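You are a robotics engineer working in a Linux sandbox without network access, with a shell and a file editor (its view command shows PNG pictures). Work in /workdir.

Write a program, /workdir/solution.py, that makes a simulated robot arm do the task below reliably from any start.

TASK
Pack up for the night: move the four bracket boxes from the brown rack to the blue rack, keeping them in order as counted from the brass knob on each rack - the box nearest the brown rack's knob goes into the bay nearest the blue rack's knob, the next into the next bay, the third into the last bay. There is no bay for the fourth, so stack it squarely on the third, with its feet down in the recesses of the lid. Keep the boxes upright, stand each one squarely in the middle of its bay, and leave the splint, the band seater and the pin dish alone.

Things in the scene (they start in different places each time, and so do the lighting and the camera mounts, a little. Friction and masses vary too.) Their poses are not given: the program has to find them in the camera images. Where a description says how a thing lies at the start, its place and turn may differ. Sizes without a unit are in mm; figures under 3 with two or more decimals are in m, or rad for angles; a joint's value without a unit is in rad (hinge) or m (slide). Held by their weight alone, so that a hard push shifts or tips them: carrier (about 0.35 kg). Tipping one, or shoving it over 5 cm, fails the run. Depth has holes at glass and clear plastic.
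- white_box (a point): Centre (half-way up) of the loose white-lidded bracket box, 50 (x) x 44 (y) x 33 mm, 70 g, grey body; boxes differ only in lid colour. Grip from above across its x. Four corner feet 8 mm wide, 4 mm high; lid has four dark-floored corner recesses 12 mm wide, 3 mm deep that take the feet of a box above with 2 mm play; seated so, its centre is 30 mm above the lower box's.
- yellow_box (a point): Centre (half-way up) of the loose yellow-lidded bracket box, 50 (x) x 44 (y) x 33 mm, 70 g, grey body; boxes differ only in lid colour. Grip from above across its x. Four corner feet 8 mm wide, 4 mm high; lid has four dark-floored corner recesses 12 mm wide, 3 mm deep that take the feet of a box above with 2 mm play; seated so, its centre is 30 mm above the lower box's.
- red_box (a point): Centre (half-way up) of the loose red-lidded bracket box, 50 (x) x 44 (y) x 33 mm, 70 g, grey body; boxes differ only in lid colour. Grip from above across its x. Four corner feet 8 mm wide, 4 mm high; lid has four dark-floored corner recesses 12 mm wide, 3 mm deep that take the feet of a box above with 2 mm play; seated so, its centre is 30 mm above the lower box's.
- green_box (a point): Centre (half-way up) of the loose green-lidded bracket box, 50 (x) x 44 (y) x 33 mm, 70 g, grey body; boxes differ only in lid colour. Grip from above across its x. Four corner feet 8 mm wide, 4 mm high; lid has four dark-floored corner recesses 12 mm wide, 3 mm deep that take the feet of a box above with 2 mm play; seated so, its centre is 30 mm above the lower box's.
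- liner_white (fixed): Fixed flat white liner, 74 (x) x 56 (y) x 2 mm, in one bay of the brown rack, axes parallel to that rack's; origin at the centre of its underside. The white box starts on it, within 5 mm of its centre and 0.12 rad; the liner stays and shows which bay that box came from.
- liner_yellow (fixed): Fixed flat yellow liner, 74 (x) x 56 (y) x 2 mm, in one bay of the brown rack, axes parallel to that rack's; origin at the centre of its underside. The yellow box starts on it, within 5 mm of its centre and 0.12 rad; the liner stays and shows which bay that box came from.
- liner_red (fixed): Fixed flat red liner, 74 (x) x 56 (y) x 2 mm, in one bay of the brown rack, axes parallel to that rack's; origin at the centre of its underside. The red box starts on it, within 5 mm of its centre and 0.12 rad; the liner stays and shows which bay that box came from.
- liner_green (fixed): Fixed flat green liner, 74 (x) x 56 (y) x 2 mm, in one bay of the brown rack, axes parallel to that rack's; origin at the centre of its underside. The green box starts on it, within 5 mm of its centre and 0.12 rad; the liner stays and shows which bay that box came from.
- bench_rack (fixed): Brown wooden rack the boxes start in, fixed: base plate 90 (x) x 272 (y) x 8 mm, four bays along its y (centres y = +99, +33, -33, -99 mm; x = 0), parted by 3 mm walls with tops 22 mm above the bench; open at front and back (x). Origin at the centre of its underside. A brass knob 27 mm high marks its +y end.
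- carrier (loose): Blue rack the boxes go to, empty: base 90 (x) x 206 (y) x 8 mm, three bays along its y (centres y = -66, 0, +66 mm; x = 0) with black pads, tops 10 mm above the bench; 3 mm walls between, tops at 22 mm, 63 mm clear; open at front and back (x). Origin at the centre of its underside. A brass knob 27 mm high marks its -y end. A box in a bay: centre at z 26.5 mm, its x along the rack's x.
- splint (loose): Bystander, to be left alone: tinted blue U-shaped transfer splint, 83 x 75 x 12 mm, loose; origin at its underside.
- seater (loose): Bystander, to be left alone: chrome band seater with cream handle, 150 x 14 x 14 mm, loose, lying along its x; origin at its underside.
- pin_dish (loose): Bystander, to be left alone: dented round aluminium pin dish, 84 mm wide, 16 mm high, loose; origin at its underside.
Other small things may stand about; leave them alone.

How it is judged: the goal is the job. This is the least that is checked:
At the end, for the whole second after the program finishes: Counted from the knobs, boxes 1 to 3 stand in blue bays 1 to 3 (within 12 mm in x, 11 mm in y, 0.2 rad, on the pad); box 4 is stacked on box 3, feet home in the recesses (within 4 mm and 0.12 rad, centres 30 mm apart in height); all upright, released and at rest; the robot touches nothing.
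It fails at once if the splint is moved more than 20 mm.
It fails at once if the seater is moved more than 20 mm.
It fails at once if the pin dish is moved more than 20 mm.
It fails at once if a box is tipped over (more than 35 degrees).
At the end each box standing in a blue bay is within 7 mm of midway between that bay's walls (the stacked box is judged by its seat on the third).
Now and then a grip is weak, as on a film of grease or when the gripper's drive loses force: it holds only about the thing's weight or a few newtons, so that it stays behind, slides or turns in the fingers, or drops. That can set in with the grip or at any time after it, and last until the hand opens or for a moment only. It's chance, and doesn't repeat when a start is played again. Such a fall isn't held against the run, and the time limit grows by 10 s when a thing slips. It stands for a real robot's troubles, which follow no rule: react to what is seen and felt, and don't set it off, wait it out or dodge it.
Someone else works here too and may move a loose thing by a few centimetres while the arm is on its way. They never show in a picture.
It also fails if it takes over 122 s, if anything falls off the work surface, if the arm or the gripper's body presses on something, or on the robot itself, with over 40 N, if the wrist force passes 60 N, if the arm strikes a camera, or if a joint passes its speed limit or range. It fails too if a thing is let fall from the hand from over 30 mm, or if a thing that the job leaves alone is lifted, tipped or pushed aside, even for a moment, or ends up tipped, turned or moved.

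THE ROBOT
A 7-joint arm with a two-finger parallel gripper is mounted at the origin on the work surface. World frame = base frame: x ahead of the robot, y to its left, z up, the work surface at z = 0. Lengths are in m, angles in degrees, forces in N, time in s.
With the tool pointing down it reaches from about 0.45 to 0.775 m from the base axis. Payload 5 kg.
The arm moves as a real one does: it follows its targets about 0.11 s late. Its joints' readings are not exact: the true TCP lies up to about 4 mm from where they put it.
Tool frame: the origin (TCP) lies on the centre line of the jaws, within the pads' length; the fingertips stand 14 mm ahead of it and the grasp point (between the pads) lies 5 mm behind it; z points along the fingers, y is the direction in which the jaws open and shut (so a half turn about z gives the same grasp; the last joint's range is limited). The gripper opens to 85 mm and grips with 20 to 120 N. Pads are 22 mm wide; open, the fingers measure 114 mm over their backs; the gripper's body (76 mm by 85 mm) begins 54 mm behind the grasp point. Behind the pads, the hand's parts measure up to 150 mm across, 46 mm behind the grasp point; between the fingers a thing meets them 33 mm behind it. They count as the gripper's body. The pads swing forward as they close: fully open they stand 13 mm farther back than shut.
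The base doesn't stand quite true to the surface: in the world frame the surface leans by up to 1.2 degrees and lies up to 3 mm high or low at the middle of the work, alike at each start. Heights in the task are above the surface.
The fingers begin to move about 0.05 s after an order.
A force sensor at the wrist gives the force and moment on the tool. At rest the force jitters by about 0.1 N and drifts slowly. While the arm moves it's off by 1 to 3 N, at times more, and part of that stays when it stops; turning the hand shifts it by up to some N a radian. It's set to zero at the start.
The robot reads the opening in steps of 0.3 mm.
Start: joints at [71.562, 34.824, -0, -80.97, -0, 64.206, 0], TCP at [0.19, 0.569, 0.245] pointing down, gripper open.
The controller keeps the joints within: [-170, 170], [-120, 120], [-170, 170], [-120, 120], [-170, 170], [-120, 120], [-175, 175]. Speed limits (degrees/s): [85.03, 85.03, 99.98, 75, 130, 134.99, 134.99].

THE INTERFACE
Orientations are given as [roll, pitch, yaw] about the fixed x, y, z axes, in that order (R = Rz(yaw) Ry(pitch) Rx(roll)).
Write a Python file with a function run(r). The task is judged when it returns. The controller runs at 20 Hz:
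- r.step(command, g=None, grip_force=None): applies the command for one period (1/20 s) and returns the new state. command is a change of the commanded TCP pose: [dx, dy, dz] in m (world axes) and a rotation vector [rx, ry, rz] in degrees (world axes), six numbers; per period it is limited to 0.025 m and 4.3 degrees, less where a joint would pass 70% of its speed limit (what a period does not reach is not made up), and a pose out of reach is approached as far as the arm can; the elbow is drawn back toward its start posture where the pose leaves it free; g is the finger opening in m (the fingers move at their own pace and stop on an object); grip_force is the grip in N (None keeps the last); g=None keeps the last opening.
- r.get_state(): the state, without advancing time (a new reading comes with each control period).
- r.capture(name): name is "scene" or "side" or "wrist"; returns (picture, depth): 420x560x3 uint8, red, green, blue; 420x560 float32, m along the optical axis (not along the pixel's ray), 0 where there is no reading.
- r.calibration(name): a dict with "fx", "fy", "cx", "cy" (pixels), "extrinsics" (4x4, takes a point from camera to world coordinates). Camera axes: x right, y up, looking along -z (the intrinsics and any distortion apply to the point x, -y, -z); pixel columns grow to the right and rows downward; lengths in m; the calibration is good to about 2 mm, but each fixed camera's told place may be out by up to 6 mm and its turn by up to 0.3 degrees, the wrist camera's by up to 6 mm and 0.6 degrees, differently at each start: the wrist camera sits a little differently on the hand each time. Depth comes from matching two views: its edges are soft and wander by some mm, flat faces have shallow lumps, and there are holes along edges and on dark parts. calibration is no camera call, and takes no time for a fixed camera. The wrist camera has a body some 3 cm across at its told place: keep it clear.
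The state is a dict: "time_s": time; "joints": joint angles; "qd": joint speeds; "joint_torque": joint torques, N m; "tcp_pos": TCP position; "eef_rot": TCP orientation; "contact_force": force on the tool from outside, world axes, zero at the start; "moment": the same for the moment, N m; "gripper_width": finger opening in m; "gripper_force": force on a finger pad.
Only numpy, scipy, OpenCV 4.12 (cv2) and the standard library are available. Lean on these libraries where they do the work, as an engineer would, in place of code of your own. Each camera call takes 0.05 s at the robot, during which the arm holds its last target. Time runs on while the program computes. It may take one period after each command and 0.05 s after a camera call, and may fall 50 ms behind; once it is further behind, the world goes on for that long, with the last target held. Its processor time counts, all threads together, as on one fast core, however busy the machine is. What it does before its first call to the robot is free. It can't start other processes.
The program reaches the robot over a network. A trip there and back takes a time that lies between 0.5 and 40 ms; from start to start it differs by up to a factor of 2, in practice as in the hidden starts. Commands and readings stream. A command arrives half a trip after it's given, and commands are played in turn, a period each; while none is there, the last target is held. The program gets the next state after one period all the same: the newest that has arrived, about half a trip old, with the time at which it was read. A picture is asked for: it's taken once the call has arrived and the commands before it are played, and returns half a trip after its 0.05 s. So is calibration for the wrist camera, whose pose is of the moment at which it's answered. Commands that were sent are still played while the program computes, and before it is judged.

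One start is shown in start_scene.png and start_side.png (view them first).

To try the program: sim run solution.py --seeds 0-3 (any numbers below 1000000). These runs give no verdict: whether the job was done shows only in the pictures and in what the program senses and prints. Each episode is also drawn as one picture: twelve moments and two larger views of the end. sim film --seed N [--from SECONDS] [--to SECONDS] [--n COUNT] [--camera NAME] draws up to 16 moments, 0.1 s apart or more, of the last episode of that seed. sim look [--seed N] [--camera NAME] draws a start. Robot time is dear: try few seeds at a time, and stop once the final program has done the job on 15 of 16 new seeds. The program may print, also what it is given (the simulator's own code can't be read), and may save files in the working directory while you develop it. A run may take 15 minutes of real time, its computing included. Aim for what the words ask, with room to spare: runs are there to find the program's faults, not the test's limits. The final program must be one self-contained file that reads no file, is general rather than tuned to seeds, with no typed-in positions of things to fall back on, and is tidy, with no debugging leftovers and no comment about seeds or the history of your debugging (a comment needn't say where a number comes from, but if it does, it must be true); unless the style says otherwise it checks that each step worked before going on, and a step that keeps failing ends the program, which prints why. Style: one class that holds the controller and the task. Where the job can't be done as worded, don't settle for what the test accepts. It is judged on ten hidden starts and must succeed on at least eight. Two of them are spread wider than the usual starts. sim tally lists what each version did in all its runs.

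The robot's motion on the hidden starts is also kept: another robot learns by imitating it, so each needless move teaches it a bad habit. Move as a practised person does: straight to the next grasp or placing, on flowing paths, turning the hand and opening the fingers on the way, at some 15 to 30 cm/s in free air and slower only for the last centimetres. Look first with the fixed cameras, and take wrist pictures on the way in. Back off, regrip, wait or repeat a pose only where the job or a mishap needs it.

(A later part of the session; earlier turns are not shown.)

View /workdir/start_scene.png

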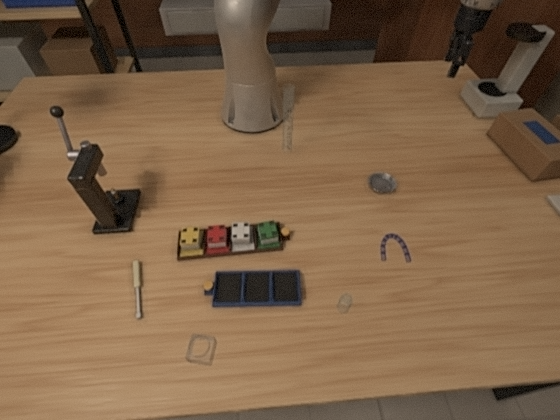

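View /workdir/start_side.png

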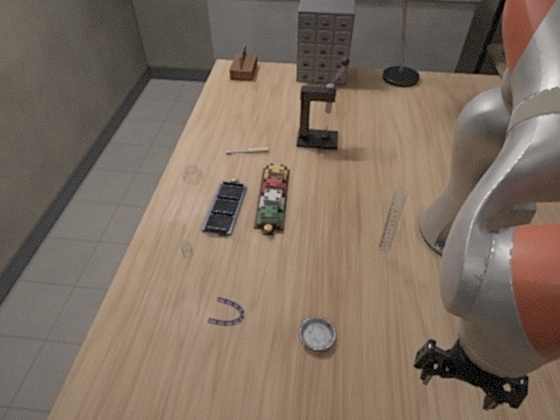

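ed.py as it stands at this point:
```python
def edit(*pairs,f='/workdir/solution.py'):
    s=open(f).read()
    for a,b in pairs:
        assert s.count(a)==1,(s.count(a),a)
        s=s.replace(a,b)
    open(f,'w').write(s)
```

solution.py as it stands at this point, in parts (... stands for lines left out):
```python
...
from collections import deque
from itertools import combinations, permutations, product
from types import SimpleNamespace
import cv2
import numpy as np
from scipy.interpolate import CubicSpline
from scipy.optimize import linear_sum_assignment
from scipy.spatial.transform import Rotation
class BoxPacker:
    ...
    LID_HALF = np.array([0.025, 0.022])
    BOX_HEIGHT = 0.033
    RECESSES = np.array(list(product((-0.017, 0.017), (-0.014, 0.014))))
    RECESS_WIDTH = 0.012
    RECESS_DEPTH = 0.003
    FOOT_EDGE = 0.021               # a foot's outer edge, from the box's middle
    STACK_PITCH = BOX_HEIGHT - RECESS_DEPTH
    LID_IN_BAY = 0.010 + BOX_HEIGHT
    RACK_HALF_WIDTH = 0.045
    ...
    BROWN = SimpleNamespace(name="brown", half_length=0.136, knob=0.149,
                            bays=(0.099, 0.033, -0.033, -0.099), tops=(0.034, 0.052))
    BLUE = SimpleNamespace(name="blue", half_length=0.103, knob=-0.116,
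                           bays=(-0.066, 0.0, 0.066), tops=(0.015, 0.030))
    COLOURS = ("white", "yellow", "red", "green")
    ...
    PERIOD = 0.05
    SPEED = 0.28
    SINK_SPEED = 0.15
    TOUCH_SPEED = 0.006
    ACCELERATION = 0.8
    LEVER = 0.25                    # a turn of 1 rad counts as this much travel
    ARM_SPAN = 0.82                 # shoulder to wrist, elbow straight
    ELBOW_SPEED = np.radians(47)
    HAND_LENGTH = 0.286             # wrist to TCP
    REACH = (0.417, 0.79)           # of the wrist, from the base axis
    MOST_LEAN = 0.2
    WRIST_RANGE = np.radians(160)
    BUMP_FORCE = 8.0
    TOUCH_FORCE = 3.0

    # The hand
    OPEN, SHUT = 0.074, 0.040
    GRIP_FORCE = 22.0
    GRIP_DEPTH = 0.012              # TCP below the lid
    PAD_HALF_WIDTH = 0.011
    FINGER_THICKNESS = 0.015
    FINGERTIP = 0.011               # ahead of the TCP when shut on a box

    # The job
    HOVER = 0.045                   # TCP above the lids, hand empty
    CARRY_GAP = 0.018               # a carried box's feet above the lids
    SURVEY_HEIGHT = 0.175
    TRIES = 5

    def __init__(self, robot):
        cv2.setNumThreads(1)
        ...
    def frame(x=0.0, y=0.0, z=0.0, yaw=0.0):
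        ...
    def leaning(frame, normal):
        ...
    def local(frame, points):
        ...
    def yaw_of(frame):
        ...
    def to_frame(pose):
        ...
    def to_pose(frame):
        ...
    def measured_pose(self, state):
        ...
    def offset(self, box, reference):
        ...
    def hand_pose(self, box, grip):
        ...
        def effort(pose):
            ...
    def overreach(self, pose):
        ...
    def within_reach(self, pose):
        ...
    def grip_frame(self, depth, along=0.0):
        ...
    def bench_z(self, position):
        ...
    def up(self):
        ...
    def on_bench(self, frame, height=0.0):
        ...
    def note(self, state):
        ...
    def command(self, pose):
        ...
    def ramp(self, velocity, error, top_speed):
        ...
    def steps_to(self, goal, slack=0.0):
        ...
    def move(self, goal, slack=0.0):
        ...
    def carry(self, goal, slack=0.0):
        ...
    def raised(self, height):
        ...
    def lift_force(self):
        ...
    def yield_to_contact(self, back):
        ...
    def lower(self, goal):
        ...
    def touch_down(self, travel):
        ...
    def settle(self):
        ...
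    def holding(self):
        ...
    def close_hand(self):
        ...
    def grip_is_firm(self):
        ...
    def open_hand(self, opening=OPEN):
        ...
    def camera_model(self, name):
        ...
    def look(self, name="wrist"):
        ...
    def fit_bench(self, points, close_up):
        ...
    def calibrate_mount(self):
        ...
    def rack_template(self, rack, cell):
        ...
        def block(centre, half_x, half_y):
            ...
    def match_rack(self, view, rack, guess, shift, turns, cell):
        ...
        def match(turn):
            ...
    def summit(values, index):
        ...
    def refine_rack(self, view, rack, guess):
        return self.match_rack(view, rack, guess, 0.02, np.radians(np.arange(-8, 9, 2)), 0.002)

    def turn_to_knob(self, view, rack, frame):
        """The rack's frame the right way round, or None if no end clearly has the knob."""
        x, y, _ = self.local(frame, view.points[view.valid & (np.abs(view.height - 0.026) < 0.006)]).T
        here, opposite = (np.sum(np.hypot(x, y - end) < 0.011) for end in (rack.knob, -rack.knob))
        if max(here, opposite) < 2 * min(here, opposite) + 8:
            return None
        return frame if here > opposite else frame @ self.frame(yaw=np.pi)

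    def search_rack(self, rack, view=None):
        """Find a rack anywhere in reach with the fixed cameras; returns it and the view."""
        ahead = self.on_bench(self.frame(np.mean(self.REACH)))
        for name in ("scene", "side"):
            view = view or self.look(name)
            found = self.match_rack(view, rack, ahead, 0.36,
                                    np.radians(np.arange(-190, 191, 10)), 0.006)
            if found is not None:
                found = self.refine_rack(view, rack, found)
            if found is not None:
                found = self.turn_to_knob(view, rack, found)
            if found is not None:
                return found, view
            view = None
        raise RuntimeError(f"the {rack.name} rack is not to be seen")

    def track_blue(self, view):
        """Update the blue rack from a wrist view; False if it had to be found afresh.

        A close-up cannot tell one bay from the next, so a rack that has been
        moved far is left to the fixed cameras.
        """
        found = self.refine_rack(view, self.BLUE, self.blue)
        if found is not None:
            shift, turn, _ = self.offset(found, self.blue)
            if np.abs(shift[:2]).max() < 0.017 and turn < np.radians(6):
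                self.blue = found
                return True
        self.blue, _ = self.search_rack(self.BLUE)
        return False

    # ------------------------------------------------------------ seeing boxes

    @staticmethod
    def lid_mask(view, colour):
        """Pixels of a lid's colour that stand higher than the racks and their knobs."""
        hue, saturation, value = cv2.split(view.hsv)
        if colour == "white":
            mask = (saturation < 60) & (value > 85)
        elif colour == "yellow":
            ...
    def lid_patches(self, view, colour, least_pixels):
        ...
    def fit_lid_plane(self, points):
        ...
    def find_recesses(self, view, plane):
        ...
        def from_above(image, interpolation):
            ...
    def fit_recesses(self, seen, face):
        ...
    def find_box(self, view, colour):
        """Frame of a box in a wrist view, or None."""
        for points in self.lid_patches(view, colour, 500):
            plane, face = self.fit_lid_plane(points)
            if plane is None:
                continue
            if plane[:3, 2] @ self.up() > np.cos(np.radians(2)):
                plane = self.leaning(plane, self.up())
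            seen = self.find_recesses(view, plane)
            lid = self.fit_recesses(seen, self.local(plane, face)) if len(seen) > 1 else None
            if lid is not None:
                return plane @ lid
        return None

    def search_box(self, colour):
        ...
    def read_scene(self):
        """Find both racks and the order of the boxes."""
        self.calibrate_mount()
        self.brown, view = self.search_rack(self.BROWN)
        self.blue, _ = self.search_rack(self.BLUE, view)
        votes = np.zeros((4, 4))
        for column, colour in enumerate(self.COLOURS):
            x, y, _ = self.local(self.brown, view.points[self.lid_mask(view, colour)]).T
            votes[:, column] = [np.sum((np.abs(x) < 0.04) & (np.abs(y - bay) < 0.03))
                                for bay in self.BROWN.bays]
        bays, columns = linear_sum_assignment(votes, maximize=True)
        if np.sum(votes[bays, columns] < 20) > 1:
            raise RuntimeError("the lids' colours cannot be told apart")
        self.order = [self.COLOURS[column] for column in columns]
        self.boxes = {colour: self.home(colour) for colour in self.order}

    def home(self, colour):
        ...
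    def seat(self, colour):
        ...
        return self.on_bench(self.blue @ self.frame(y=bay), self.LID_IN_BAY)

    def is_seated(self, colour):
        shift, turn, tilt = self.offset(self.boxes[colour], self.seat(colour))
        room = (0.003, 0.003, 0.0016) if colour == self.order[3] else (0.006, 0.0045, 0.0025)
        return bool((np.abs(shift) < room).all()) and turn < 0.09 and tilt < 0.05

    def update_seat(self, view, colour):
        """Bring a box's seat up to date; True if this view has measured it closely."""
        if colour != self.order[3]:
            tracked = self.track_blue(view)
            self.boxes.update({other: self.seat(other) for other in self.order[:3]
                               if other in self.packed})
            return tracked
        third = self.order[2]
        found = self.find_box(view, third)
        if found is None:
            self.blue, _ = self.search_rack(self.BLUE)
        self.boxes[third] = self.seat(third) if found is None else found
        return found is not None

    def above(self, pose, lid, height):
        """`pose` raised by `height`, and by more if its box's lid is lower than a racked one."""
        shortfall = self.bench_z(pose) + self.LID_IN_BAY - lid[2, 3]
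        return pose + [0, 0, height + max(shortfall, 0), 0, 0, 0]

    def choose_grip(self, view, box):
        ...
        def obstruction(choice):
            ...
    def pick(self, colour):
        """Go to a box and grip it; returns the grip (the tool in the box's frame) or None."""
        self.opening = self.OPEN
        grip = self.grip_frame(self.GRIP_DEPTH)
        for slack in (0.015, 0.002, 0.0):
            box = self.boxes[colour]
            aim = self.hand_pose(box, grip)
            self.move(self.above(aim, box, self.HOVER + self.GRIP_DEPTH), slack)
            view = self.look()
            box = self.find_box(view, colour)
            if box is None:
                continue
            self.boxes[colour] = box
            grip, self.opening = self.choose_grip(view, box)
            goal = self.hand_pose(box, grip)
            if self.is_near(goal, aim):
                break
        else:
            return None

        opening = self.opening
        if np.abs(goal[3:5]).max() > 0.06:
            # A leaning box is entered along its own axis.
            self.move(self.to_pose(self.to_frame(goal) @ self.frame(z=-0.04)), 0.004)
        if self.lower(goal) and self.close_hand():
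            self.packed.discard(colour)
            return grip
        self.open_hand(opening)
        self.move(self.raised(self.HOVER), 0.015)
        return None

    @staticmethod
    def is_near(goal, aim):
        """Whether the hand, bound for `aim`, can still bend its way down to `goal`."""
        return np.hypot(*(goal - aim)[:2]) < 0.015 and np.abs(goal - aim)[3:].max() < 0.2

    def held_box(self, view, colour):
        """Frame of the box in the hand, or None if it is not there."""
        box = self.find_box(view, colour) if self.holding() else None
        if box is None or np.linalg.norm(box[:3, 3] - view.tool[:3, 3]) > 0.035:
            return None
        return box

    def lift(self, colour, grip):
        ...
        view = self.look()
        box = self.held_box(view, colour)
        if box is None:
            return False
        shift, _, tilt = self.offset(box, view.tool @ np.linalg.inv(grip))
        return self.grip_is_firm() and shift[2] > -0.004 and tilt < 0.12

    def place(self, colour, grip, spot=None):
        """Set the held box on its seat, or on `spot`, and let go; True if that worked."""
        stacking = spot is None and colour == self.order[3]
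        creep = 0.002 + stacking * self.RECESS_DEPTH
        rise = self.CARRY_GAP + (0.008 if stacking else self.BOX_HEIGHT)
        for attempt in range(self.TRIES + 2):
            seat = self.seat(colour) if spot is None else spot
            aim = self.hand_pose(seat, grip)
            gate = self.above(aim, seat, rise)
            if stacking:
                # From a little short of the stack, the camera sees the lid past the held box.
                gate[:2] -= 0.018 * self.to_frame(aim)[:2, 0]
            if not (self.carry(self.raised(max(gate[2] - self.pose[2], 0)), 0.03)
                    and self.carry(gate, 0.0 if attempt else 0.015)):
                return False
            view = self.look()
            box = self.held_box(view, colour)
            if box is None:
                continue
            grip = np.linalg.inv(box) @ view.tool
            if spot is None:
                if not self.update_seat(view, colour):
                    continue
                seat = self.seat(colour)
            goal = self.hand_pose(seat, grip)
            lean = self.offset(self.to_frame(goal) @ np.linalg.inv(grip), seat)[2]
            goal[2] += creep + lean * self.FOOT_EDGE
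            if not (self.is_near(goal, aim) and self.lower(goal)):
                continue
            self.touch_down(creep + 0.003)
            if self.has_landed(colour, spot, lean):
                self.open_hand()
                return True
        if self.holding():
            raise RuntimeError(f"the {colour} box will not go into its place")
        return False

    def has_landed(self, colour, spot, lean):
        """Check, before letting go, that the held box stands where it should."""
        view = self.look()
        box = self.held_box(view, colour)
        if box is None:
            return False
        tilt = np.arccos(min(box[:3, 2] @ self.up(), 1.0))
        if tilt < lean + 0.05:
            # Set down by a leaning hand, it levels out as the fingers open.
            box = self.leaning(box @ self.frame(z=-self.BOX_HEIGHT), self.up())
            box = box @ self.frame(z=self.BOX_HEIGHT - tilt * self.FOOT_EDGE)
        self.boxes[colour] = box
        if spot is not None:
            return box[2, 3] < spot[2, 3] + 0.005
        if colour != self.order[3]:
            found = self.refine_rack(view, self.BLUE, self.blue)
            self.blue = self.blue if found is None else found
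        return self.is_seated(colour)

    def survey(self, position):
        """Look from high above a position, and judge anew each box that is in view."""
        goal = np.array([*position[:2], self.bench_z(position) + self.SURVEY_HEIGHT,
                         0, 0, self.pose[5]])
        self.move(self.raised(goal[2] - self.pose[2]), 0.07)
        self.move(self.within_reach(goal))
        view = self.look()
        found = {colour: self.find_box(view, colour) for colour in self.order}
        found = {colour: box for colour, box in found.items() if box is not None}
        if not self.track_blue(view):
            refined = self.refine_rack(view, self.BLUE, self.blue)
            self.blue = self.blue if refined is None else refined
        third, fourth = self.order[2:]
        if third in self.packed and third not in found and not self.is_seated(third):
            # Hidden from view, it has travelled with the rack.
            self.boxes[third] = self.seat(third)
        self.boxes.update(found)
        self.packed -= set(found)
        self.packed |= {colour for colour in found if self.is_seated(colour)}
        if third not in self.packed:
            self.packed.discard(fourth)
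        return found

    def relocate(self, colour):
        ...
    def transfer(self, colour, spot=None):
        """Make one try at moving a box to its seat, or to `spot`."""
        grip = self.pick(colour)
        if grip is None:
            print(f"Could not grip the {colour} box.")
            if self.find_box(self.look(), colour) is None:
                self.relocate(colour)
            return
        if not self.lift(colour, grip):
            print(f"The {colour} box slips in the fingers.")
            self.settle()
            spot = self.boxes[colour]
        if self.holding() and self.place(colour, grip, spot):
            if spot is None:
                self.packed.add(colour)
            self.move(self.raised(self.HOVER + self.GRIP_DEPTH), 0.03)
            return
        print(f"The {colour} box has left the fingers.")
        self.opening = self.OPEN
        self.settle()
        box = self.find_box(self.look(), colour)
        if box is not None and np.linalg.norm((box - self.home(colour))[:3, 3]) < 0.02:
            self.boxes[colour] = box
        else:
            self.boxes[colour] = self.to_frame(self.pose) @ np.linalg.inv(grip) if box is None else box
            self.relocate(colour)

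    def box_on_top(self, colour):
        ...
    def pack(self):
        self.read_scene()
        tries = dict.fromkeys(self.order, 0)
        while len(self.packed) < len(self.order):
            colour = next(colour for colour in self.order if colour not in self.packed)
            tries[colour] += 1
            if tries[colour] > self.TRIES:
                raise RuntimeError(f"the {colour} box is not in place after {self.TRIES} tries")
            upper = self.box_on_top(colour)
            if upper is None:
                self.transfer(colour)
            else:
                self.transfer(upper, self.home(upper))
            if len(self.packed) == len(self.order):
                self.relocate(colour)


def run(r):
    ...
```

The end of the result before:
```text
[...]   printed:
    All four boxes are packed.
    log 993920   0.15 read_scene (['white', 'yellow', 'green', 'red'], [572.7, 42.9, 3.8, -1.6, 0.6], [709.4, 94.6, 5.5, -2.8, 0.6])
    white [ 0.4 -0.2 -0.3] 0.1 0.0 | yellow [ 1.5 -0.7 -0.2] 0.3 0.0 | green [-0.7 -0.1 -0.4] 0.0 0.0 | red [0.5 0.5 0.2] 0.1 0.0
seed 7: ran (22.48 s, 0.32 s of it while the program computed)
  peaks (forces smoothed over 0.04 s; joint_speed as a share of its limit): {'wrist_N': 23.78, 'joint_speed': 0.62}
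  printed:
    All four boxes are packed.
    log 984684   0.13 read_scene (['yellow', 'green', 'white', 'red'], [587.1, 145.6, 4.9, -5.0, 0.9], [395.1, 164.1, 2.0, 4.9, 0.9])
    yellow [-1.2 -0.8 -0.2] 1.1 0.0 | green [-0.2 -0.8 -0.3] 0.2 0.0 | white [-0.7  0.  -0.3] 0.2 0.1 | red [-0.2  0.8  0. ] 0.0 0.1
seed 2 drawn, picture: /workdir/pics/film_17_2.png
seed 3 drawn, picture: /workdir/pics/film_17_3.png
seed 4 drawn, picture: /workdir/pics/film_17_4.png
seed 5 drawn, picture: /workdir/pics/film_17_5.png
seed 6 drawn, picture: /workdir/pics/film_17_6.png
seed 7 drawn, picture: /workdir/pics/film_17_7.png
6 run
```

```bash
cd /workdir; echo S2; head -22 data/r_1010785.txt|cut -c1-130; echo S3; head -36 data/r_1010581.txt|cut -c1-130; echo S5; cat data/r_998486.txt | cut -c1-130; echo S7;  head -18 data/r_984684.txt|cut -c1-130; python3 plot.py 1010581 2 12; cp pics/m.png pics/m2.png; python3 plot.py 998486
```

View /workdir/pics/m.png

View /workdir/pics/m2.png

```text
S2
  0.15 refine_rack [490.8, -22.2, -0.2, -7.0, 1.1]
  0.15 refine_rack [702.5, 54.8, 4.3, -7.8, 1.1]
  0.15 read_scene (['red', 'white', 'green', 'yellow'], [490.8, -22.2, -0.2, -7.0, 1.1], [702.5, 54.8, 4.3, -7.8, 1.1])
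  2.77 find_box ('red', [509.1, 66.7, 40.9, -8.1, 1.1], [-30.0, 23.7, 53.9, 90.6, 179.9])
  2.77 choose_grip ([0.0, 0.0, -12.0], 0.074)
  3.27 lower (True, [509.3, 66.6, 37.2])
  3.52 close_hand (True, [509.2, 66.6, 28.9])
  3.89 find_box ('red', [509.1, 68.3, 62.7, -8.6, 1.1], [1.6, 0.0, -12.5, 90.5, 179.9])
  3.89 lift (np.True_, [509.3, 66.6, 58.8])
  4.87 find_box ('red', [665.7, 2.9, 96.4, -8.3, 1.1], [1.6, -0.0, -12.4, 90.4, 179.9])
  4.87 refine_rack [723.0, 37.2, 1.7, -5.3, 1.1]
  4.93 refine_rack [719.4, 44.8, 1.7, -7.5, 1.1]
  5.43 find_box ('red', [707.0, -18.5, 95.6, 172.4, 1.1], [1.6, -0.0, -12.4, -89.6, 179.9])
  5.43 refine_rack [724.4, 37.2, 1.7, -7.7, 1.1]
  5.93 lower (True, [715.4, -29.8, 39.2])
  6.48 touch_down (None, [715.6, -29.9, 31.8])
  6.56 find_box ('red', [715.6, -28.3, 44.2, -7.7, 1.1], [1.6, -0.0, -12.4, 90.4, 179.9])
  6.56 refine_rack [724.2, 38.3, 1.6, -7.8, 1.1]
  6.56 is_seated (np.True_, 'red [ 0.4 -1.2 -0.3] 0.0 0.0')
  6.66 place (True, [715.6, -29.8, 31.9])
  8.07 find_box ('white', [497.4, 4.2, 40.9, -12.7, 1.1], [-4.7, -27.0, 46.6, 95.7, 179.8])
  8.07 choose_grip ([0.0, 0.0, -12.0], 0.074)
S3
  0.16 refine_rack [665.6, 18.1, 3.0, 1.3, 0.6]
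  0.16 refine_rack [530.5, 33.5, 1.7, -6.2, 0.6]
  0.16 read_scene (['white', 'green', 'yellow', 'red'], [665.6, 18.1, 3.0, 1.3, 0.6], [530.5, 33.5, 1.7, -6.2, 0.6])
  3.04 find_box ('white', [663.7, 113.6, 44.8, 4.4, 0.6], [-26.1, 22.7, 53.3, 85.9, 179.7])
  3.04 choose_grip ([0.0, 0.0, -12.0], 0.074)
  3.54 lower (True, [663.7, 113.6, 41.6])
  3.84 close_hand (True, [663.9, 113.6, 32.9])
  4.22 find_box ('white', [663.6, 113.8, 67.3, 4.5, 0.6], [0.3, 0.1, -11.9, 89.9, 179.9])
  4.22 lift (False, [663.8, 113.6, 63.9])
  5.00 find_box ('white', [663.7, 114.0, 94.7, 4.5, 0.6], [0.4, 0.0, -6.5, 89.9, 180.0])
  5.50 lower (True, [663.6, 113.1, 45.6])
  6.00 touch_down (None, [663.8, 113.2, 38.3])
  6.08 find_box ('white', [663.8, 113.6, 44.8, 4.4, 0.6], [0.4, 0.0, -6.6, 89.9, 179.9])
  6.23 place (True, [663.8, 113.1, 38.5])
  6.61 find_box ('white', [663.6, 113.2, 44.8, 4.3, 0.6], [0.2, -0.1, 14.9, 90.0, 179.9])
  6.61 choose_grip ([0.0, 0.0, -12.0], 0.074)
  7.26 lower (True, [663.6, 113.2, 38.9])
  7.56 close_hand (True, [663.8, 113.2, 32.9])
  7.94 find_box ('white', [663.5, 113.4, 67.3, 4.3, 0.6], [0.2, 0.0, -12.0, 90.0, 180.0])
  7.94 lift (np.True_, [663.8, 113.2, 63.8])
  8.92 find_box ('white', [542.9, -12.2, 96.6, -4.8, 0.5], [0.2, 0.0, -12.0, 90.0, 179.9])
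  8.92 refine_rack [517.4, 51.0, -0.4, -6.0, 0.5]
  9.29 find_box ('white', [512.5, -18.6, 93.7, -6.1, 0.5], [0.2, 0.1, -12.0, 90.0, 179.9])
  9.29 refine_rack [517.4, 50.9, -0.6, -5.9, 0.5]
  9.79 lower (True, [510.6, -15.0, 38.5])
 10.39 touch_down (None, [510.7, -15.0, 29.8])
 10.47 find_box ('white', [510.7, -14.8, 41.9, -5.8, 0.5], [0.2, 0.0, -12.1, 90.0, 179.9])
 10.47 refine_rack [517.7, 51.3, -0.7, -5.8, 0.5]
 10.47 is_seated (np.True_, 'white [-0.3 -0.4 -0.6] 0.0 0.0')
 10.62 place (True, [510.8, -14.9, 30.0])
 11.74 find_box ('green', [665.9, 47.3, 44.3, -179.5, 0.5], [6.7, 25.2, 47.0, -90.3, 179.7])
 11.74 choose_grip ([0.0, 0.0, -12.0], 0.074)
 12.29 lower (True, [666.0, 47.3, 39.7])
 12.59 close_hand (True, [666.1, 47.3, 32.5])
 12.97 find_box ('green', [665.9, 47.5, 65.7, 0.5, 0.6], [0.3, 0.1, -12.2, 90.0, 179.9])
 12.97 lift (np.True_, [666.1, 47.2, 62.2])
S5
  0.17 refine_rack [667.9, -49.6, -0.7, -3.7, 0.9]
  0.17 refine_rack [450.0, 92.0, -3.5, -7.3, 0.9]
  0.17 read_scene (['red', 'green', 'yellow', 'white'], [667.9, -49.6, -0.7, -3.7, 0.9], [450.0, 92.0, -3.5, -7.3, 0.9])
  3.27 find_box ('red', [677.4, 47.1, 43.3, -1.2, 0.9], [-21.4, 23.1, 50.3, 86.8, 179.8])
  3.27 choose_grip ([0.0, 0.0, -12.0], 0.074)
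  3.77 lower (True, [677.5, 47.2, 38.8])
  4.07 close_hand (True, [677.6, 47.1, 31.3])
  4.45 find_box ('red', [677.1, 48.5, 66.1, 178.5, 0.9], [1.3, -0.1, -12.3, -89.7, 180.0])
  4.45 lift (np.True_, [677.7, 47.2, 62.4])
  5.63 find_box ('red', [469.0, 30.3, 93.0, -6.9, 0.8], [1.3, -0.1, -12.4, 90.4, 180.0])
  5.63 refine_rack [449.4, 91.6, -2.6, -7.6, 0.8]
  6.13 lower (True, [440.7, 24.8, 36.8])
  6.98 touch_down (None, [440.8, 24.9, 25.5])
  7.07 find_box ('red', [440.7, 26.1, 40.1, -7.6, 0.9], [1.2, -0.1, -14.8, 90.3, 180.0])
  7.07 refine_rack [451.4, 91.3, -2.5, -7.8, 0.9]
  7.07 is_seated (np.True_, 'red [-1.8 -0.1 -0.2] 0.2 0.0')
  7.22 place (True, [440.8, 24.9, 24.7])
  8.60 find_box ('green', [673.2, -18.2, 43.3, 0.3, 0.9], [-4.5, 29.7, 45.9, 85.5, 179.8])
  8.60 choose_grip ([0.0, 0.0, -12.0], 0.074)
  9.15 lower (True, [673.3, -18.1, 37.7])
  9.45 close_hand (True, [673.5, -18.2, 31.5])
  9.83 find_box ('green', [672.9, -17.9, 65.8, 179.8, 0.9], [0.3, -0.1, -12.0, -89.5, 180.0])
  9.83 lift (np.True_, [673.4, -18.2, 62.4])
 10.97 find_box ('green', [480.7, 77.4, 92.5, 172.8, 0.9], [0.3, -0.1, -12.0, -89.5, 179.9])
 10.97 refine_rack [449.6, 92.1, -2.5, -7.9, 0.9]
 11.47 lower (True, [449.8, 91.8, 37.1])
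 12.02 touch_down (None, [449.9, 91.7, 28.1])
 12.10 find_box ('green', [449.7, 92.0, 40.1, 172.1, 0.9], [0.3, -0.1, -12.1, -89.5, 179.9])
 12.10 refine_rack [451.6, 91.3, -2.3, -7.8, 0.9]
 12.10 is_seated (np.True_, 'green [-2.   0.5 -0.5] 0.1 0.0')
 12.25 place (True, [449.9, 91.7, 28.3])
 13.73 find_box ('yellow', [663.8, -83.1, 42.9, -7.9, 0.8], [-16.9, 20.1, 45.9, 93.8, 179.8])
 13.73 choose_grip ([0.0, 0.0, -12.0], 0.074)
 14.28 lower (True, [663.9, -83.1, 37.6])
 14.58 close_hand (True, [664.1, -83.1, 31.0])
 14.96 find_box ('yellow', [663.7, -82.2, 64.2, -8.4, 0.8], [0.9, -0.1, -12.1, 90.4, 179.9])
 14.96 lift (np.True_, [664.0, -83.1, 60.7])
 16.33 find_box ('yellow', [476.9, 138.7, 91.4, -8.2, 0.9], [0.9, -0.1, -12.2, 90.3, 179.9])
 16.33 refine_rack [451.5, 91.3, -2.3, -7.9, 0.9]
 16.83 lower (True, [460.7, 155.7, 36.5])
 17.38 touch_down (None, [460.8, 155.8, 28.2])
 17.46 find_box ('yellow', [460.7, 156.6, 40.9, 172.1, 0.9], [0.8, -0.1, -12.7, -89.7, 179.9])
 17.46 refine_rack [452.0, 91.2, -2.2, -7.9, 0.9]
 17.46 is_seated (np.True_, 'yellow [-0.4 -0.1 -0.2] 0.0 0.0')
 17.61 place (True, [460.8, 155.7, 28.5])
 19.38 find_box ('white', [659.6, -145.5, 42.7, -10.5, 0.8], [-22.2, 15.8, 46.1, 96.4, 179.8])
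 19.38 choose_grip ([0.0, 0.0, -12.0], 0.074)
 19.93 lower (True, [659.7, -145.5, 37.6])
 20.23 close_hand (True, [659.8, -145.5, 30.8])
 20.61 find_box ('white', [659.2, -145.3, 63.9, 169.4, 0.8], [0.2, -0.1, -12.1, -89.9, 179.9])
 20.61 lift (np.True_, [659.7, -145.4, 60.6])
 22.08 find_box ('white', [474.9, 115.0, 97.0, 171.8, 0.9], [0.1, -0.1, -12.1, -89.9, 180.0])
 22.08 find_box ('yellow', [460.3, 156.4, 40.6, -7.9, 0.9], [38.9, -21.2, 44.1, 89.8, 180.0])
 22.38 lower (True, [460.5, 152.2, 70.3])
 23.38 touch_down (None, [460.2, 156.3, 58.3])
 23.46 find_box ('white', [460.0, 156.4, 70.5, 172.1, 0.9], [0.1, -0.1, -12.2, -89.9, 180.0])
 23.46 is_seated (np.True_, 'white [ 0.1  0.1 -0.1] 0.0 0.0')
 23.61 place (True, [460.2, 156.2, 58.5])
 24.43 find_box ('red', [441.0, 25.6, 40.5, -7.6, 2.9], [-132.3, -1.3, 129.0, 89.7, 177.1])
 24.43 find_box ('green', [449.9, 92.1, 40.2, -8.2, 0.9], [-65.3, -1.6, 129.2, 90.4, 179.2])
 24.43 find_box ('yellow', None, None)
 24.43 find_box ('white', [460.0, 156.3, 70.5, -7.9, 0.9], [-0.2, -0.3, 98.9, 90.1, 179.2])
 24.43 refine_rack [451.9, 91.3, -2.4, -7.9, 0.9]
 24.43 is_seated (np.True_, 'yellow [-0.7 -0.3 -0.2] 0.1 0.1')
 24.43 is_seated (np.False_, 'red [-1.7 -0.5  0.2] 0.4 3.0')
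 24.43 is_seated (np.True_, 'green [-2.1  0.5 -0.3] 0.3 0.0')
 24.43 is_seated (np.True_, 'white [ 0.2 -0.1 -0.1] 0.0 0.1')
 25.16 find_box ('red', [440.7, 26.1, 39.9, -7.6, 0.9], [-22.2, -1.8, 61.8, 89.9, 177.6])
 25.16 choose_grip ([0.0, 0.0, -12.0], 0.074)
 25.66 lower (True, [440.8, 26.0, 35.3])
 25.96 close_hand (True, [440.8, 26.1, 28.0])
 26.33 find_box ('red', [440.4, 26.1, 61.2, 172.4, 0.8], [0.0, -0.1, -12.0, -90.0, 180.0])
 26.33 lift (np.True_, [440.9, 26.1, 57.8])
 26.41 find_box ('red', [440.7, 26.1, 73.2, 172.3, 0.8], [0.0, -0.1, -12.0, -89.9, 180.0])
 26.41 refine_rack [451.4, 91.1, -2.4, -7.9, 0.8]
 27.01 lower (True, [442.6, 25.7, 35.8])
 27.61 touch_down (None, [442.7, 25.7, 27.8])
 27.68 find_box ('red', [442.5, 25.7, 39.8, 172.1, 0.9], [0.0, -0.1, -12.0, -90.0, 180.0])
 27.68 refine_rack [451.5, 92.4, -2.5, -7.9, 0.9]
 27.68 is_seated (np.True_, 'red [ 0.2 -1.4 -0.5] 0.0 0.0')
 27.83 place (True, [442.7, 25.7, 28.0])
 28.76 find_box ('red', [442.5, 25.8, 39.8, -7.8, 0.9], [0.1, -0.4, 128.5, 89.9, 179.2])
 28.76 find_box ('green', [449.7, 92.0, 40.1, -7.9, 0.9], [66.7, -2.4, 128.2, 90.1, 179.2])
 28.76 find_box ('yellow', None, None)
 28.76 find_box ('white', None, None)
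 28.76 refine_rack [451.7, 92.3, -2.7, -7.9, 0.9]
 28.76 is_seated (np.True_, 'yellow [-0.2 -1.2  0.2] 0.0 0.1')
 28.76 is_seated (np.True_, 'red [ 0.1 -1.2 -0.3] 0.2 0.0')
 28.76 is_seated (np.True_, 'green [-2.  -0.6 -0.2] 0.0 0.0')
S7
  0.13 refine_rack [587.1, 145.6, 4.9, -5.0, 0.9]
  0.13 refine_rack [395.1, 164.1, 2.0, 4.9, 0.9]
  0.13 read_scene (['yellow', 'green', 'white', 'red'], [587.1, 145.6, 4.9, -5.0, 0.9], [395.1, 164.1, 2.0, 4.9, 0.9])
  2.50 find_box ('yellow', [600.2, 234.8, 43.9, 178.4, 1.0], [-22.1, 24.7, 54.9, -94.0, 179.8])
  2.50 choose_grip ([0.0, 0.0, -12.0], 0.074)
  3.05 lower (True, [600.3, 234.8, 36.6])
  3.30 close_hand (True, [600.4, 234.8, 32.0])
  3.67 find_box ('yellow', [600.1, 235.1, 65.0, -1.5, 1.0], [0.4, 0.0, -11.8, 89.9, 179.9])
  3.67 lift (np.True_, [600.4, 234.7, 61.8])
  4.78 find_box ('yellow', [427.6, 116.8, 92.2, 4.6, 1.0], [0.4, 0.0, -11.8, 89.4, 178.5])
  4.78 refine_rack [401.4, 155.3, -2.7, 5.6, 1.0]
  5.28 lower (True, [407.7, 89.2, 36.5])
  5.78 touch_down (None, [407.7, 89.1, 28.6])
  5.84 find_box ('yellow', [407.8, 89.6, 40.5, 5.6, 1.0], [0.3, 0.0, -11.9, 89.5, 178.5])
  5.84 refine_rack [401.3, 155.6, -2.8, 5.8, 1.0]
  5.84 is_seated (np.True_, 'yellow [-0.2 -0.3 -0.1] 0.2 0.0')
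  5.94 place (True, [407.8, 89.1, 28.9])
  7.16 find_box ('green', [598.2, 171.9, 43.3, -2.4, 1.0], [9.4, 34.7, 50.0, 88.9, 179.7])
```

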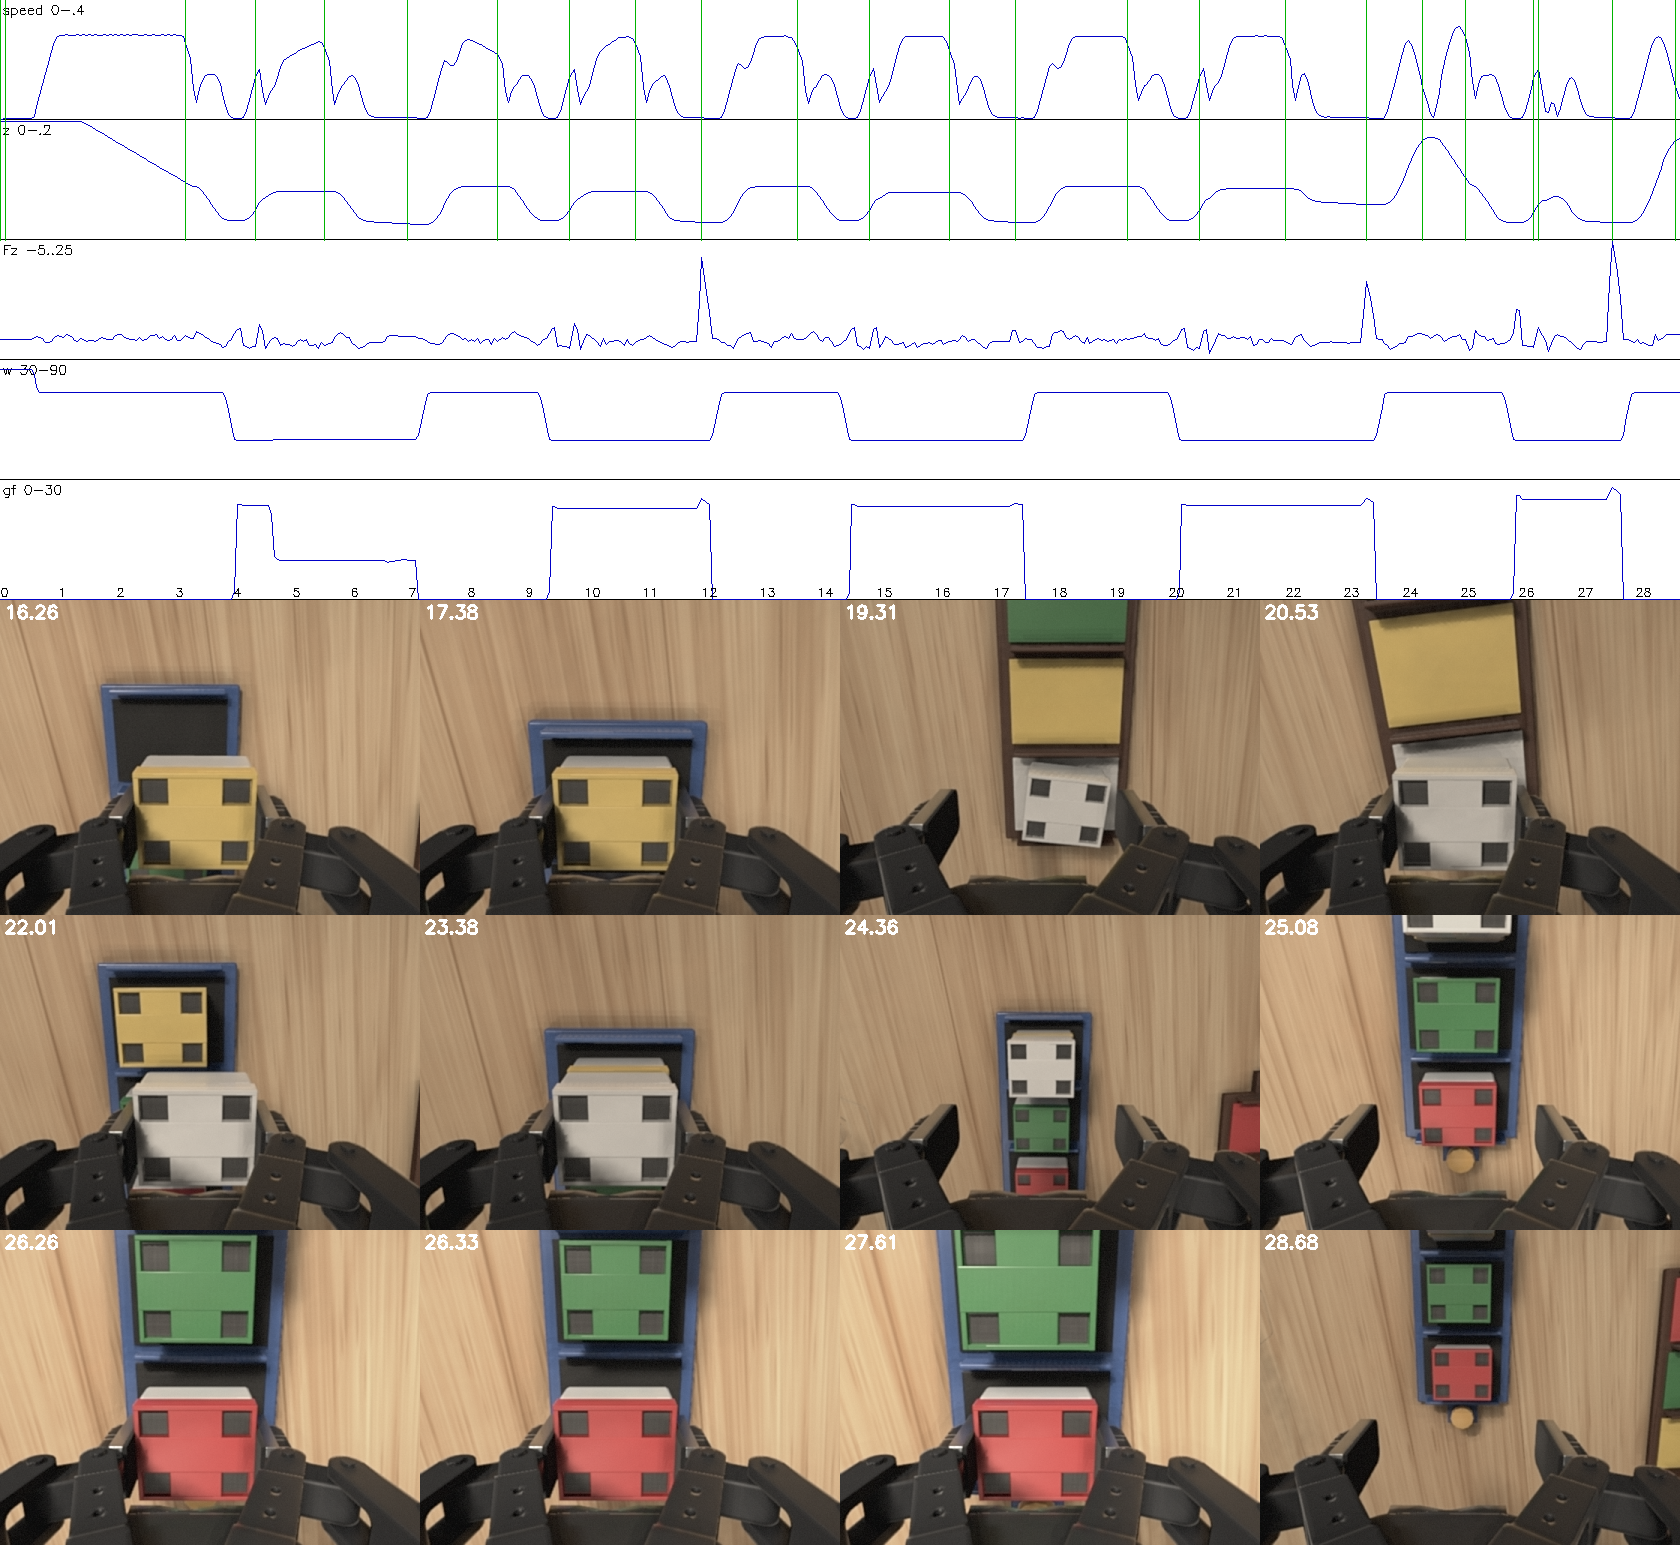

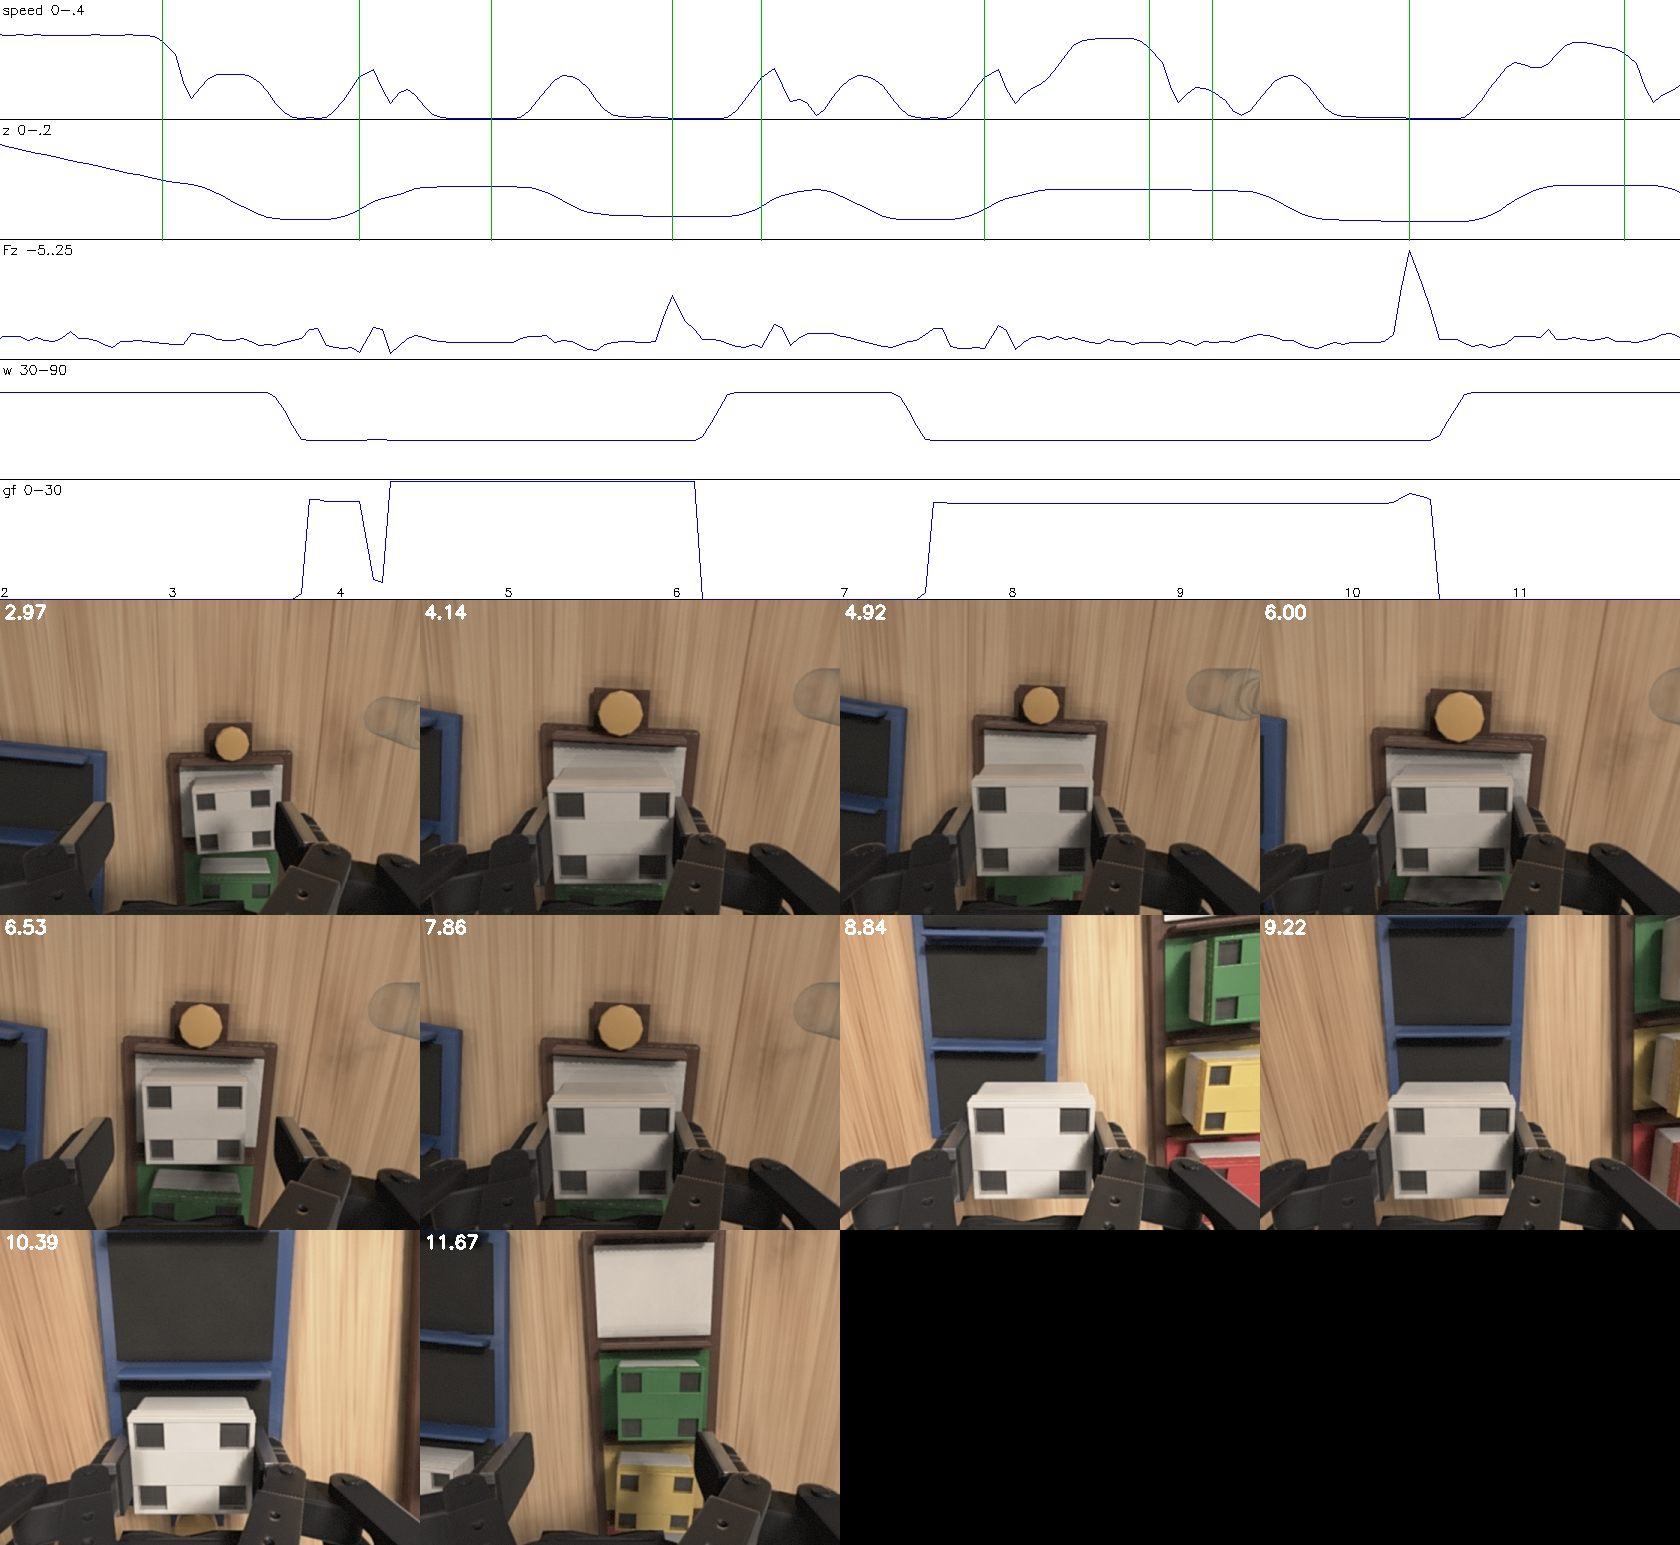

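```bash
cd /workdir; python3 - <<'E'
from ed import edit
s=open('solution.py').read()
def between(a,b): i=s.index(a);return s[i:s.index(b,i)]
edit(
('GRIP_FORCE = 22.0','GRIP_FORCE = 20.0'),
('''            if plane[:3, 2] @ self.up() > np.cos(np.radians(2)):
''','''            # A slope that the lumps in the depth can account for is taken as level.
            if np.ptp(face @ (plane[:3, 2] - self.up())) < 0.0018:
'''),
(between('    def track_blue(','    # ------------------------------------------------------------ seeing boxes'),
'''    def track_blue(self, view):
        """Update the blue rack from a wrist view; False if that view does not show it.

        A close-up cannot tell one bay from the next, so a rack that has been
        moved far is first found with the fixed cameras.
        """
        found = self.refine_rack(view, self.BLUE, self.blue)
        for name in ("scene", "side"):
            if found is None:
                rough = self.match_rack(self.look(name), self.BLUE, self.blue, 0.08,
                                        np.radians(np.arange(-36, 37, 6)), 0.004)
                if rough is not None:
                    self.blue = rough
                    found = self.refine_rack(view, self.BLUE, rough)
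        if found is not None:
            self.blue = found
        return found is not None

'''),
('''        return self.match_rack(view, rack, guess, 0.02, np.radians(np.arange(-8, 9, 2)), 0.002)
''','''        """A close fit of a rack, or None if it does not lie near the guess."""
        found = self.match_rack(view, rack, guess, 0.02, np.radians(np.arange(-8, 9, 2)), 0.002)
        if found is None:
            return None
        shift, turn, _ = self.offset(found, guess)
        return found if np.abs(shift[:2]).max() < 0.017 and turn < np.radians(7) else None
'''),
('''    def search_rack(self, rack, view=None):
        """Find a rack anywhere in reach with the fixed cameras; returns it and the view."""
        ahead = self.on_bench(self.frame(np.mean(self.REACH)))
        for name in ("scene", "side"):
            view = view or self.look(name)
''','''    def search_rack(self, rack, views):
        """Find a rack anywhere in reach, in the first of the views that shows it."""
        ahead = self.on_bench(self.frame(np.mean(self.REACH)))
        for view in views:
'''),
('''                return found, view
            view = None
''','''                return found
'''),
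(between('        self.brown, view = self.search_rack','        bays, columns ='),
'''        views = [self.look("scene"), self.look("side")]
        self.brown = self.search_rack(self.BROWN, views)
        self.blue = self.search_rack(self.BLUE, views)
        votes = np.zeros((4, 4))
        for view, (column, colour) in product(views, enumerate(self.COLOURS)):
            x, y, _ = self.local(self.brown, view.points[self.lid_mask(view, colour)]).T
            votes[:, column] += [np.sum((np.abs(x) < 0.04) & (np.abs(y - bay) < 0.03))
                                 for bay in self.BROWN.bays]
'''),
(between('    def update_seat(','    def above('),
'''    def update_seat(self, view, colour):
        """Bring a box's seat up to date; True if this view has measured it closely."""
        third, fourth = self.order[2:]
        if colour != fourth:
            return self.track_blue(view)
        found = self.find_box(view, third)
        if found is None:
            self.track_blue(view)
        else:
            self.boxes[third] = found
        return found is not None

'''),
(between('        for slack in (0.015, 0.002, 0.0):','    def held_box('),
'''        for slack in (0.015, 0.0):
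            self.move(self.hover_pose(self.boxes[colour], grip), slack)
            view = self.look()
            box = self.find_box(view, colour)
            if box is not None:
                break
        else:
            self.relocate(colour)
            return None

        self.boxes[colour] = box
        grip, opening = self.choose_grip(view, box)
        self.opening = opening
        self.move(self.hover_pose(box, grip), 0.03)
        goal = self.hand_pose(box, grip)
        if opening < self.OPEN or np.abs(goal[3:5]).max() > 0.1:
            # A leaning or hemmed-in box is entered along its own axis.
            self.move(self.to_pose(self.to_frame(goal) @ self.frame(z=-0.035)), 0.002)
        if self.lower(goal) and self.close_hand():
            self.packed.discard(colour)
            return grip
        self.open_hand(opening)
        self.move(self.raised(self.HOVER), 0.015)
        return None

    def hover_pose(self, box, grip):
        return self.above(self.hand_pose(box, grip), box, self.HOVER)

'''),
('HOVER = 0.045                   # TCP above the lids, hand empty','HOVER = 0.057                   # the empty hand above a grasp'),
('self.raised(self.HOVER + self.GRIP_DEPTH), 0.03','self.raised(self.HOVER), 0.03'),
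(between('    def place(','    def has_landed('),
'''    def approach(self, seat, grip, stacking, slack):
        """Carry the held box to just above a seat; False if it is lost on the way."""
        aim = self.hand_pose(seat, grip)
        gate = self.above(aim, seat, self.CARRY_GAP + (0.008 if stacking else self.BOX_HEIGHT))
        if stacking:
            # From a little short of the stack, the camera sees the lid past the held box.
            gate[:2] -= 0.018 * self.to_frame(aim)[:2, 0]
        return (self.carry(self.raised(max(gate[2] - self.pose[2], 0)), 0.025)
                and self.carry(gate, slack))

    def place(self, colour, grip, spot=None):
        """Set the held box on its seat, or on `spot`, and let go; False if it is lost."""
        stacking = spot is None and colour == self.order[3]
        creep = 0.002 + stacking * self.RECESS_DEPTH

        def seat():
            return self.seat(colour) if spot is None else spot

        for attempt in range(self.TRIES):
            at_speed = attempt == 0 and spot is None
            if not self.approach(seat(), grip, stacking, 0.015 if at_speed else 0.0):
                return False
            view = self.look()
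            box = self.held_box(view, colour)
            if box is None:
                continue
            grip = np.linalg.inv(box) @ view.tool
            if spot is None and not self.update_seat(view, colour):
                continue
            goal = self.hand_pose(seat(), grip)
            lean = self.offset(self.to_frame(goal) @ np.linalg.inv(grip), seat())[2]
            goal[2] += creep + lean * self.FOOT_EDGE
            if self.approach(seat(), grip, stacking, 0.018) and self.lower(goal):
                self.touch_down(creep + 0.003)
            if self.has_landed(colour, spot, lean):
                self.open_hand()
                return True
        if self.holding():
            raise RuntimeError(f"the {colour} box will not go into its place")
        return False

'''),
(between('        if not self.track_blue(view):\n            refined','        self.boxes.update(found)'),
'''        self.track_blue(view)
'''),
('''        if third not in self.packed:
            self.packed.discard(fourth)
''','''        if self.order[2] not in self.packed:
            self.packed.discard(self.order[3])
'''),
('''            if len(self.packed) == len(self.order):
                self.relocate(colour)
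''','''            if len(self.packed) == len(self.order):
                # The hand's way out is also the last check of the whole rack.
                self.survey((self.pose[:3] + self.blue[:3, 3]) / 2)
'''),
('''            if self.find_box(self.look(), colour) is None:
                self.relocate(colour)
''',''),
('''slips in the fingers.")
            self.settle()
''','''slips in the fingers.")
'''),
('''            found = self.refine_rack(view, self.BLUE, self.blue)
            self.blue = self.blue if found is None else found
''','''            self.track_blue(view)
'''),
)
edit(('''                    self.blue = rough
''','''                    self.shift_blue(rough)
'''),
('''            self.blue = found
        return found is not None
''','''            self.shift_blue(found)
        return found is not None

    def shift_blue(self, frame):
        """Take on a new place for the blue rack; the boxes packed in it go along."""
        for colour in self.packed:
            self.boxes[colour] = frame @ np.linalg.inv(self.blue) @ self.boxes[colour]
        self.blue = frame
'''))
E
cat > inj_press.py <<'E'

# fault: on the first try for boxes 1 and 2, believe the seat is 6 / 12 mm lower than it is
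_lower=BoxPacker.lower
def _l(self,goal):
    if self.holding():
        self.nl=getattr(self,'nl',0)+1
        k=len(self.packed)
        if k<2 and getattr(self,'did',-1)<k:
            self.did=k; goal=goal-[0,0,.006*(k+1),0,0,0]
    return _lower(self,goal)
BoxPacker.lower=_l
E
cat solution.py inj_press.py devtail.py > fault_press.py; sim run fault_press.py --seeds 8-9
```

```text
seed 8: ran (21.42 s, 0.32 s of it while the program computed)
  peaks (forces smoothed over 0.04 s; joint_speed as a share of its limit): {'wrist_N': 55.85, 'joint_speed': 0.63}; upsets: ['carrier was moved 16 mm at 4.4 s']
  printed:
    All four boxes are packed.
    log 1024354   0.21 read_scene (['white', 'yellow', 'red', 'green'], [523.6, 22.2, 4.8, 5.0, 1.1], [663.0, -84.8, 7.4, -2.2, 1.1])
    white [ 0.3 -0.8 -0.4] 1.2 0.0 | yellow [-0.4 -1.5 -0.3] 0.0 0.0 | red [ 1.  -0.  -0.3] 0.4 0.1 | green [ 0.3  0.5 -0.1] 0.3 0.1
seed 9: stopped at 6.36 s: the force at the wrist passed 60 N (6.36 s, 0.36 s of it while the program computed)
  peaks (forces smoothed over 0.04 s; joint_speed as a share of its limit): {'wrist_N': 60.15, 'joint_speed': 0.43}; upsets: ['carrier was moved 22 mm at 4.6 s']
  printed:
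    log 999771   0.24 read_scene (['white', 'red', 'green', 'yellow'], [539.3, -27.3, -2.0, 5.2, 1.2], [419.9, -118.2, -5.1, 7.4, 1.2])
    white [157.4 245.4  -1.1] 8.1 0.1 | red [150.5 121.   -1.4] 2.2 0.3 | green [148.  -10.9  -1.6] 2.2 0.3 | yellow [  0. -66. -30.] 0.0 0.0
seed 8 drawn, picture: /workdir/pics/film_19_8.png
seed 9 drawn, picture: /workdir/pics/film_19_9.png
2 run
```

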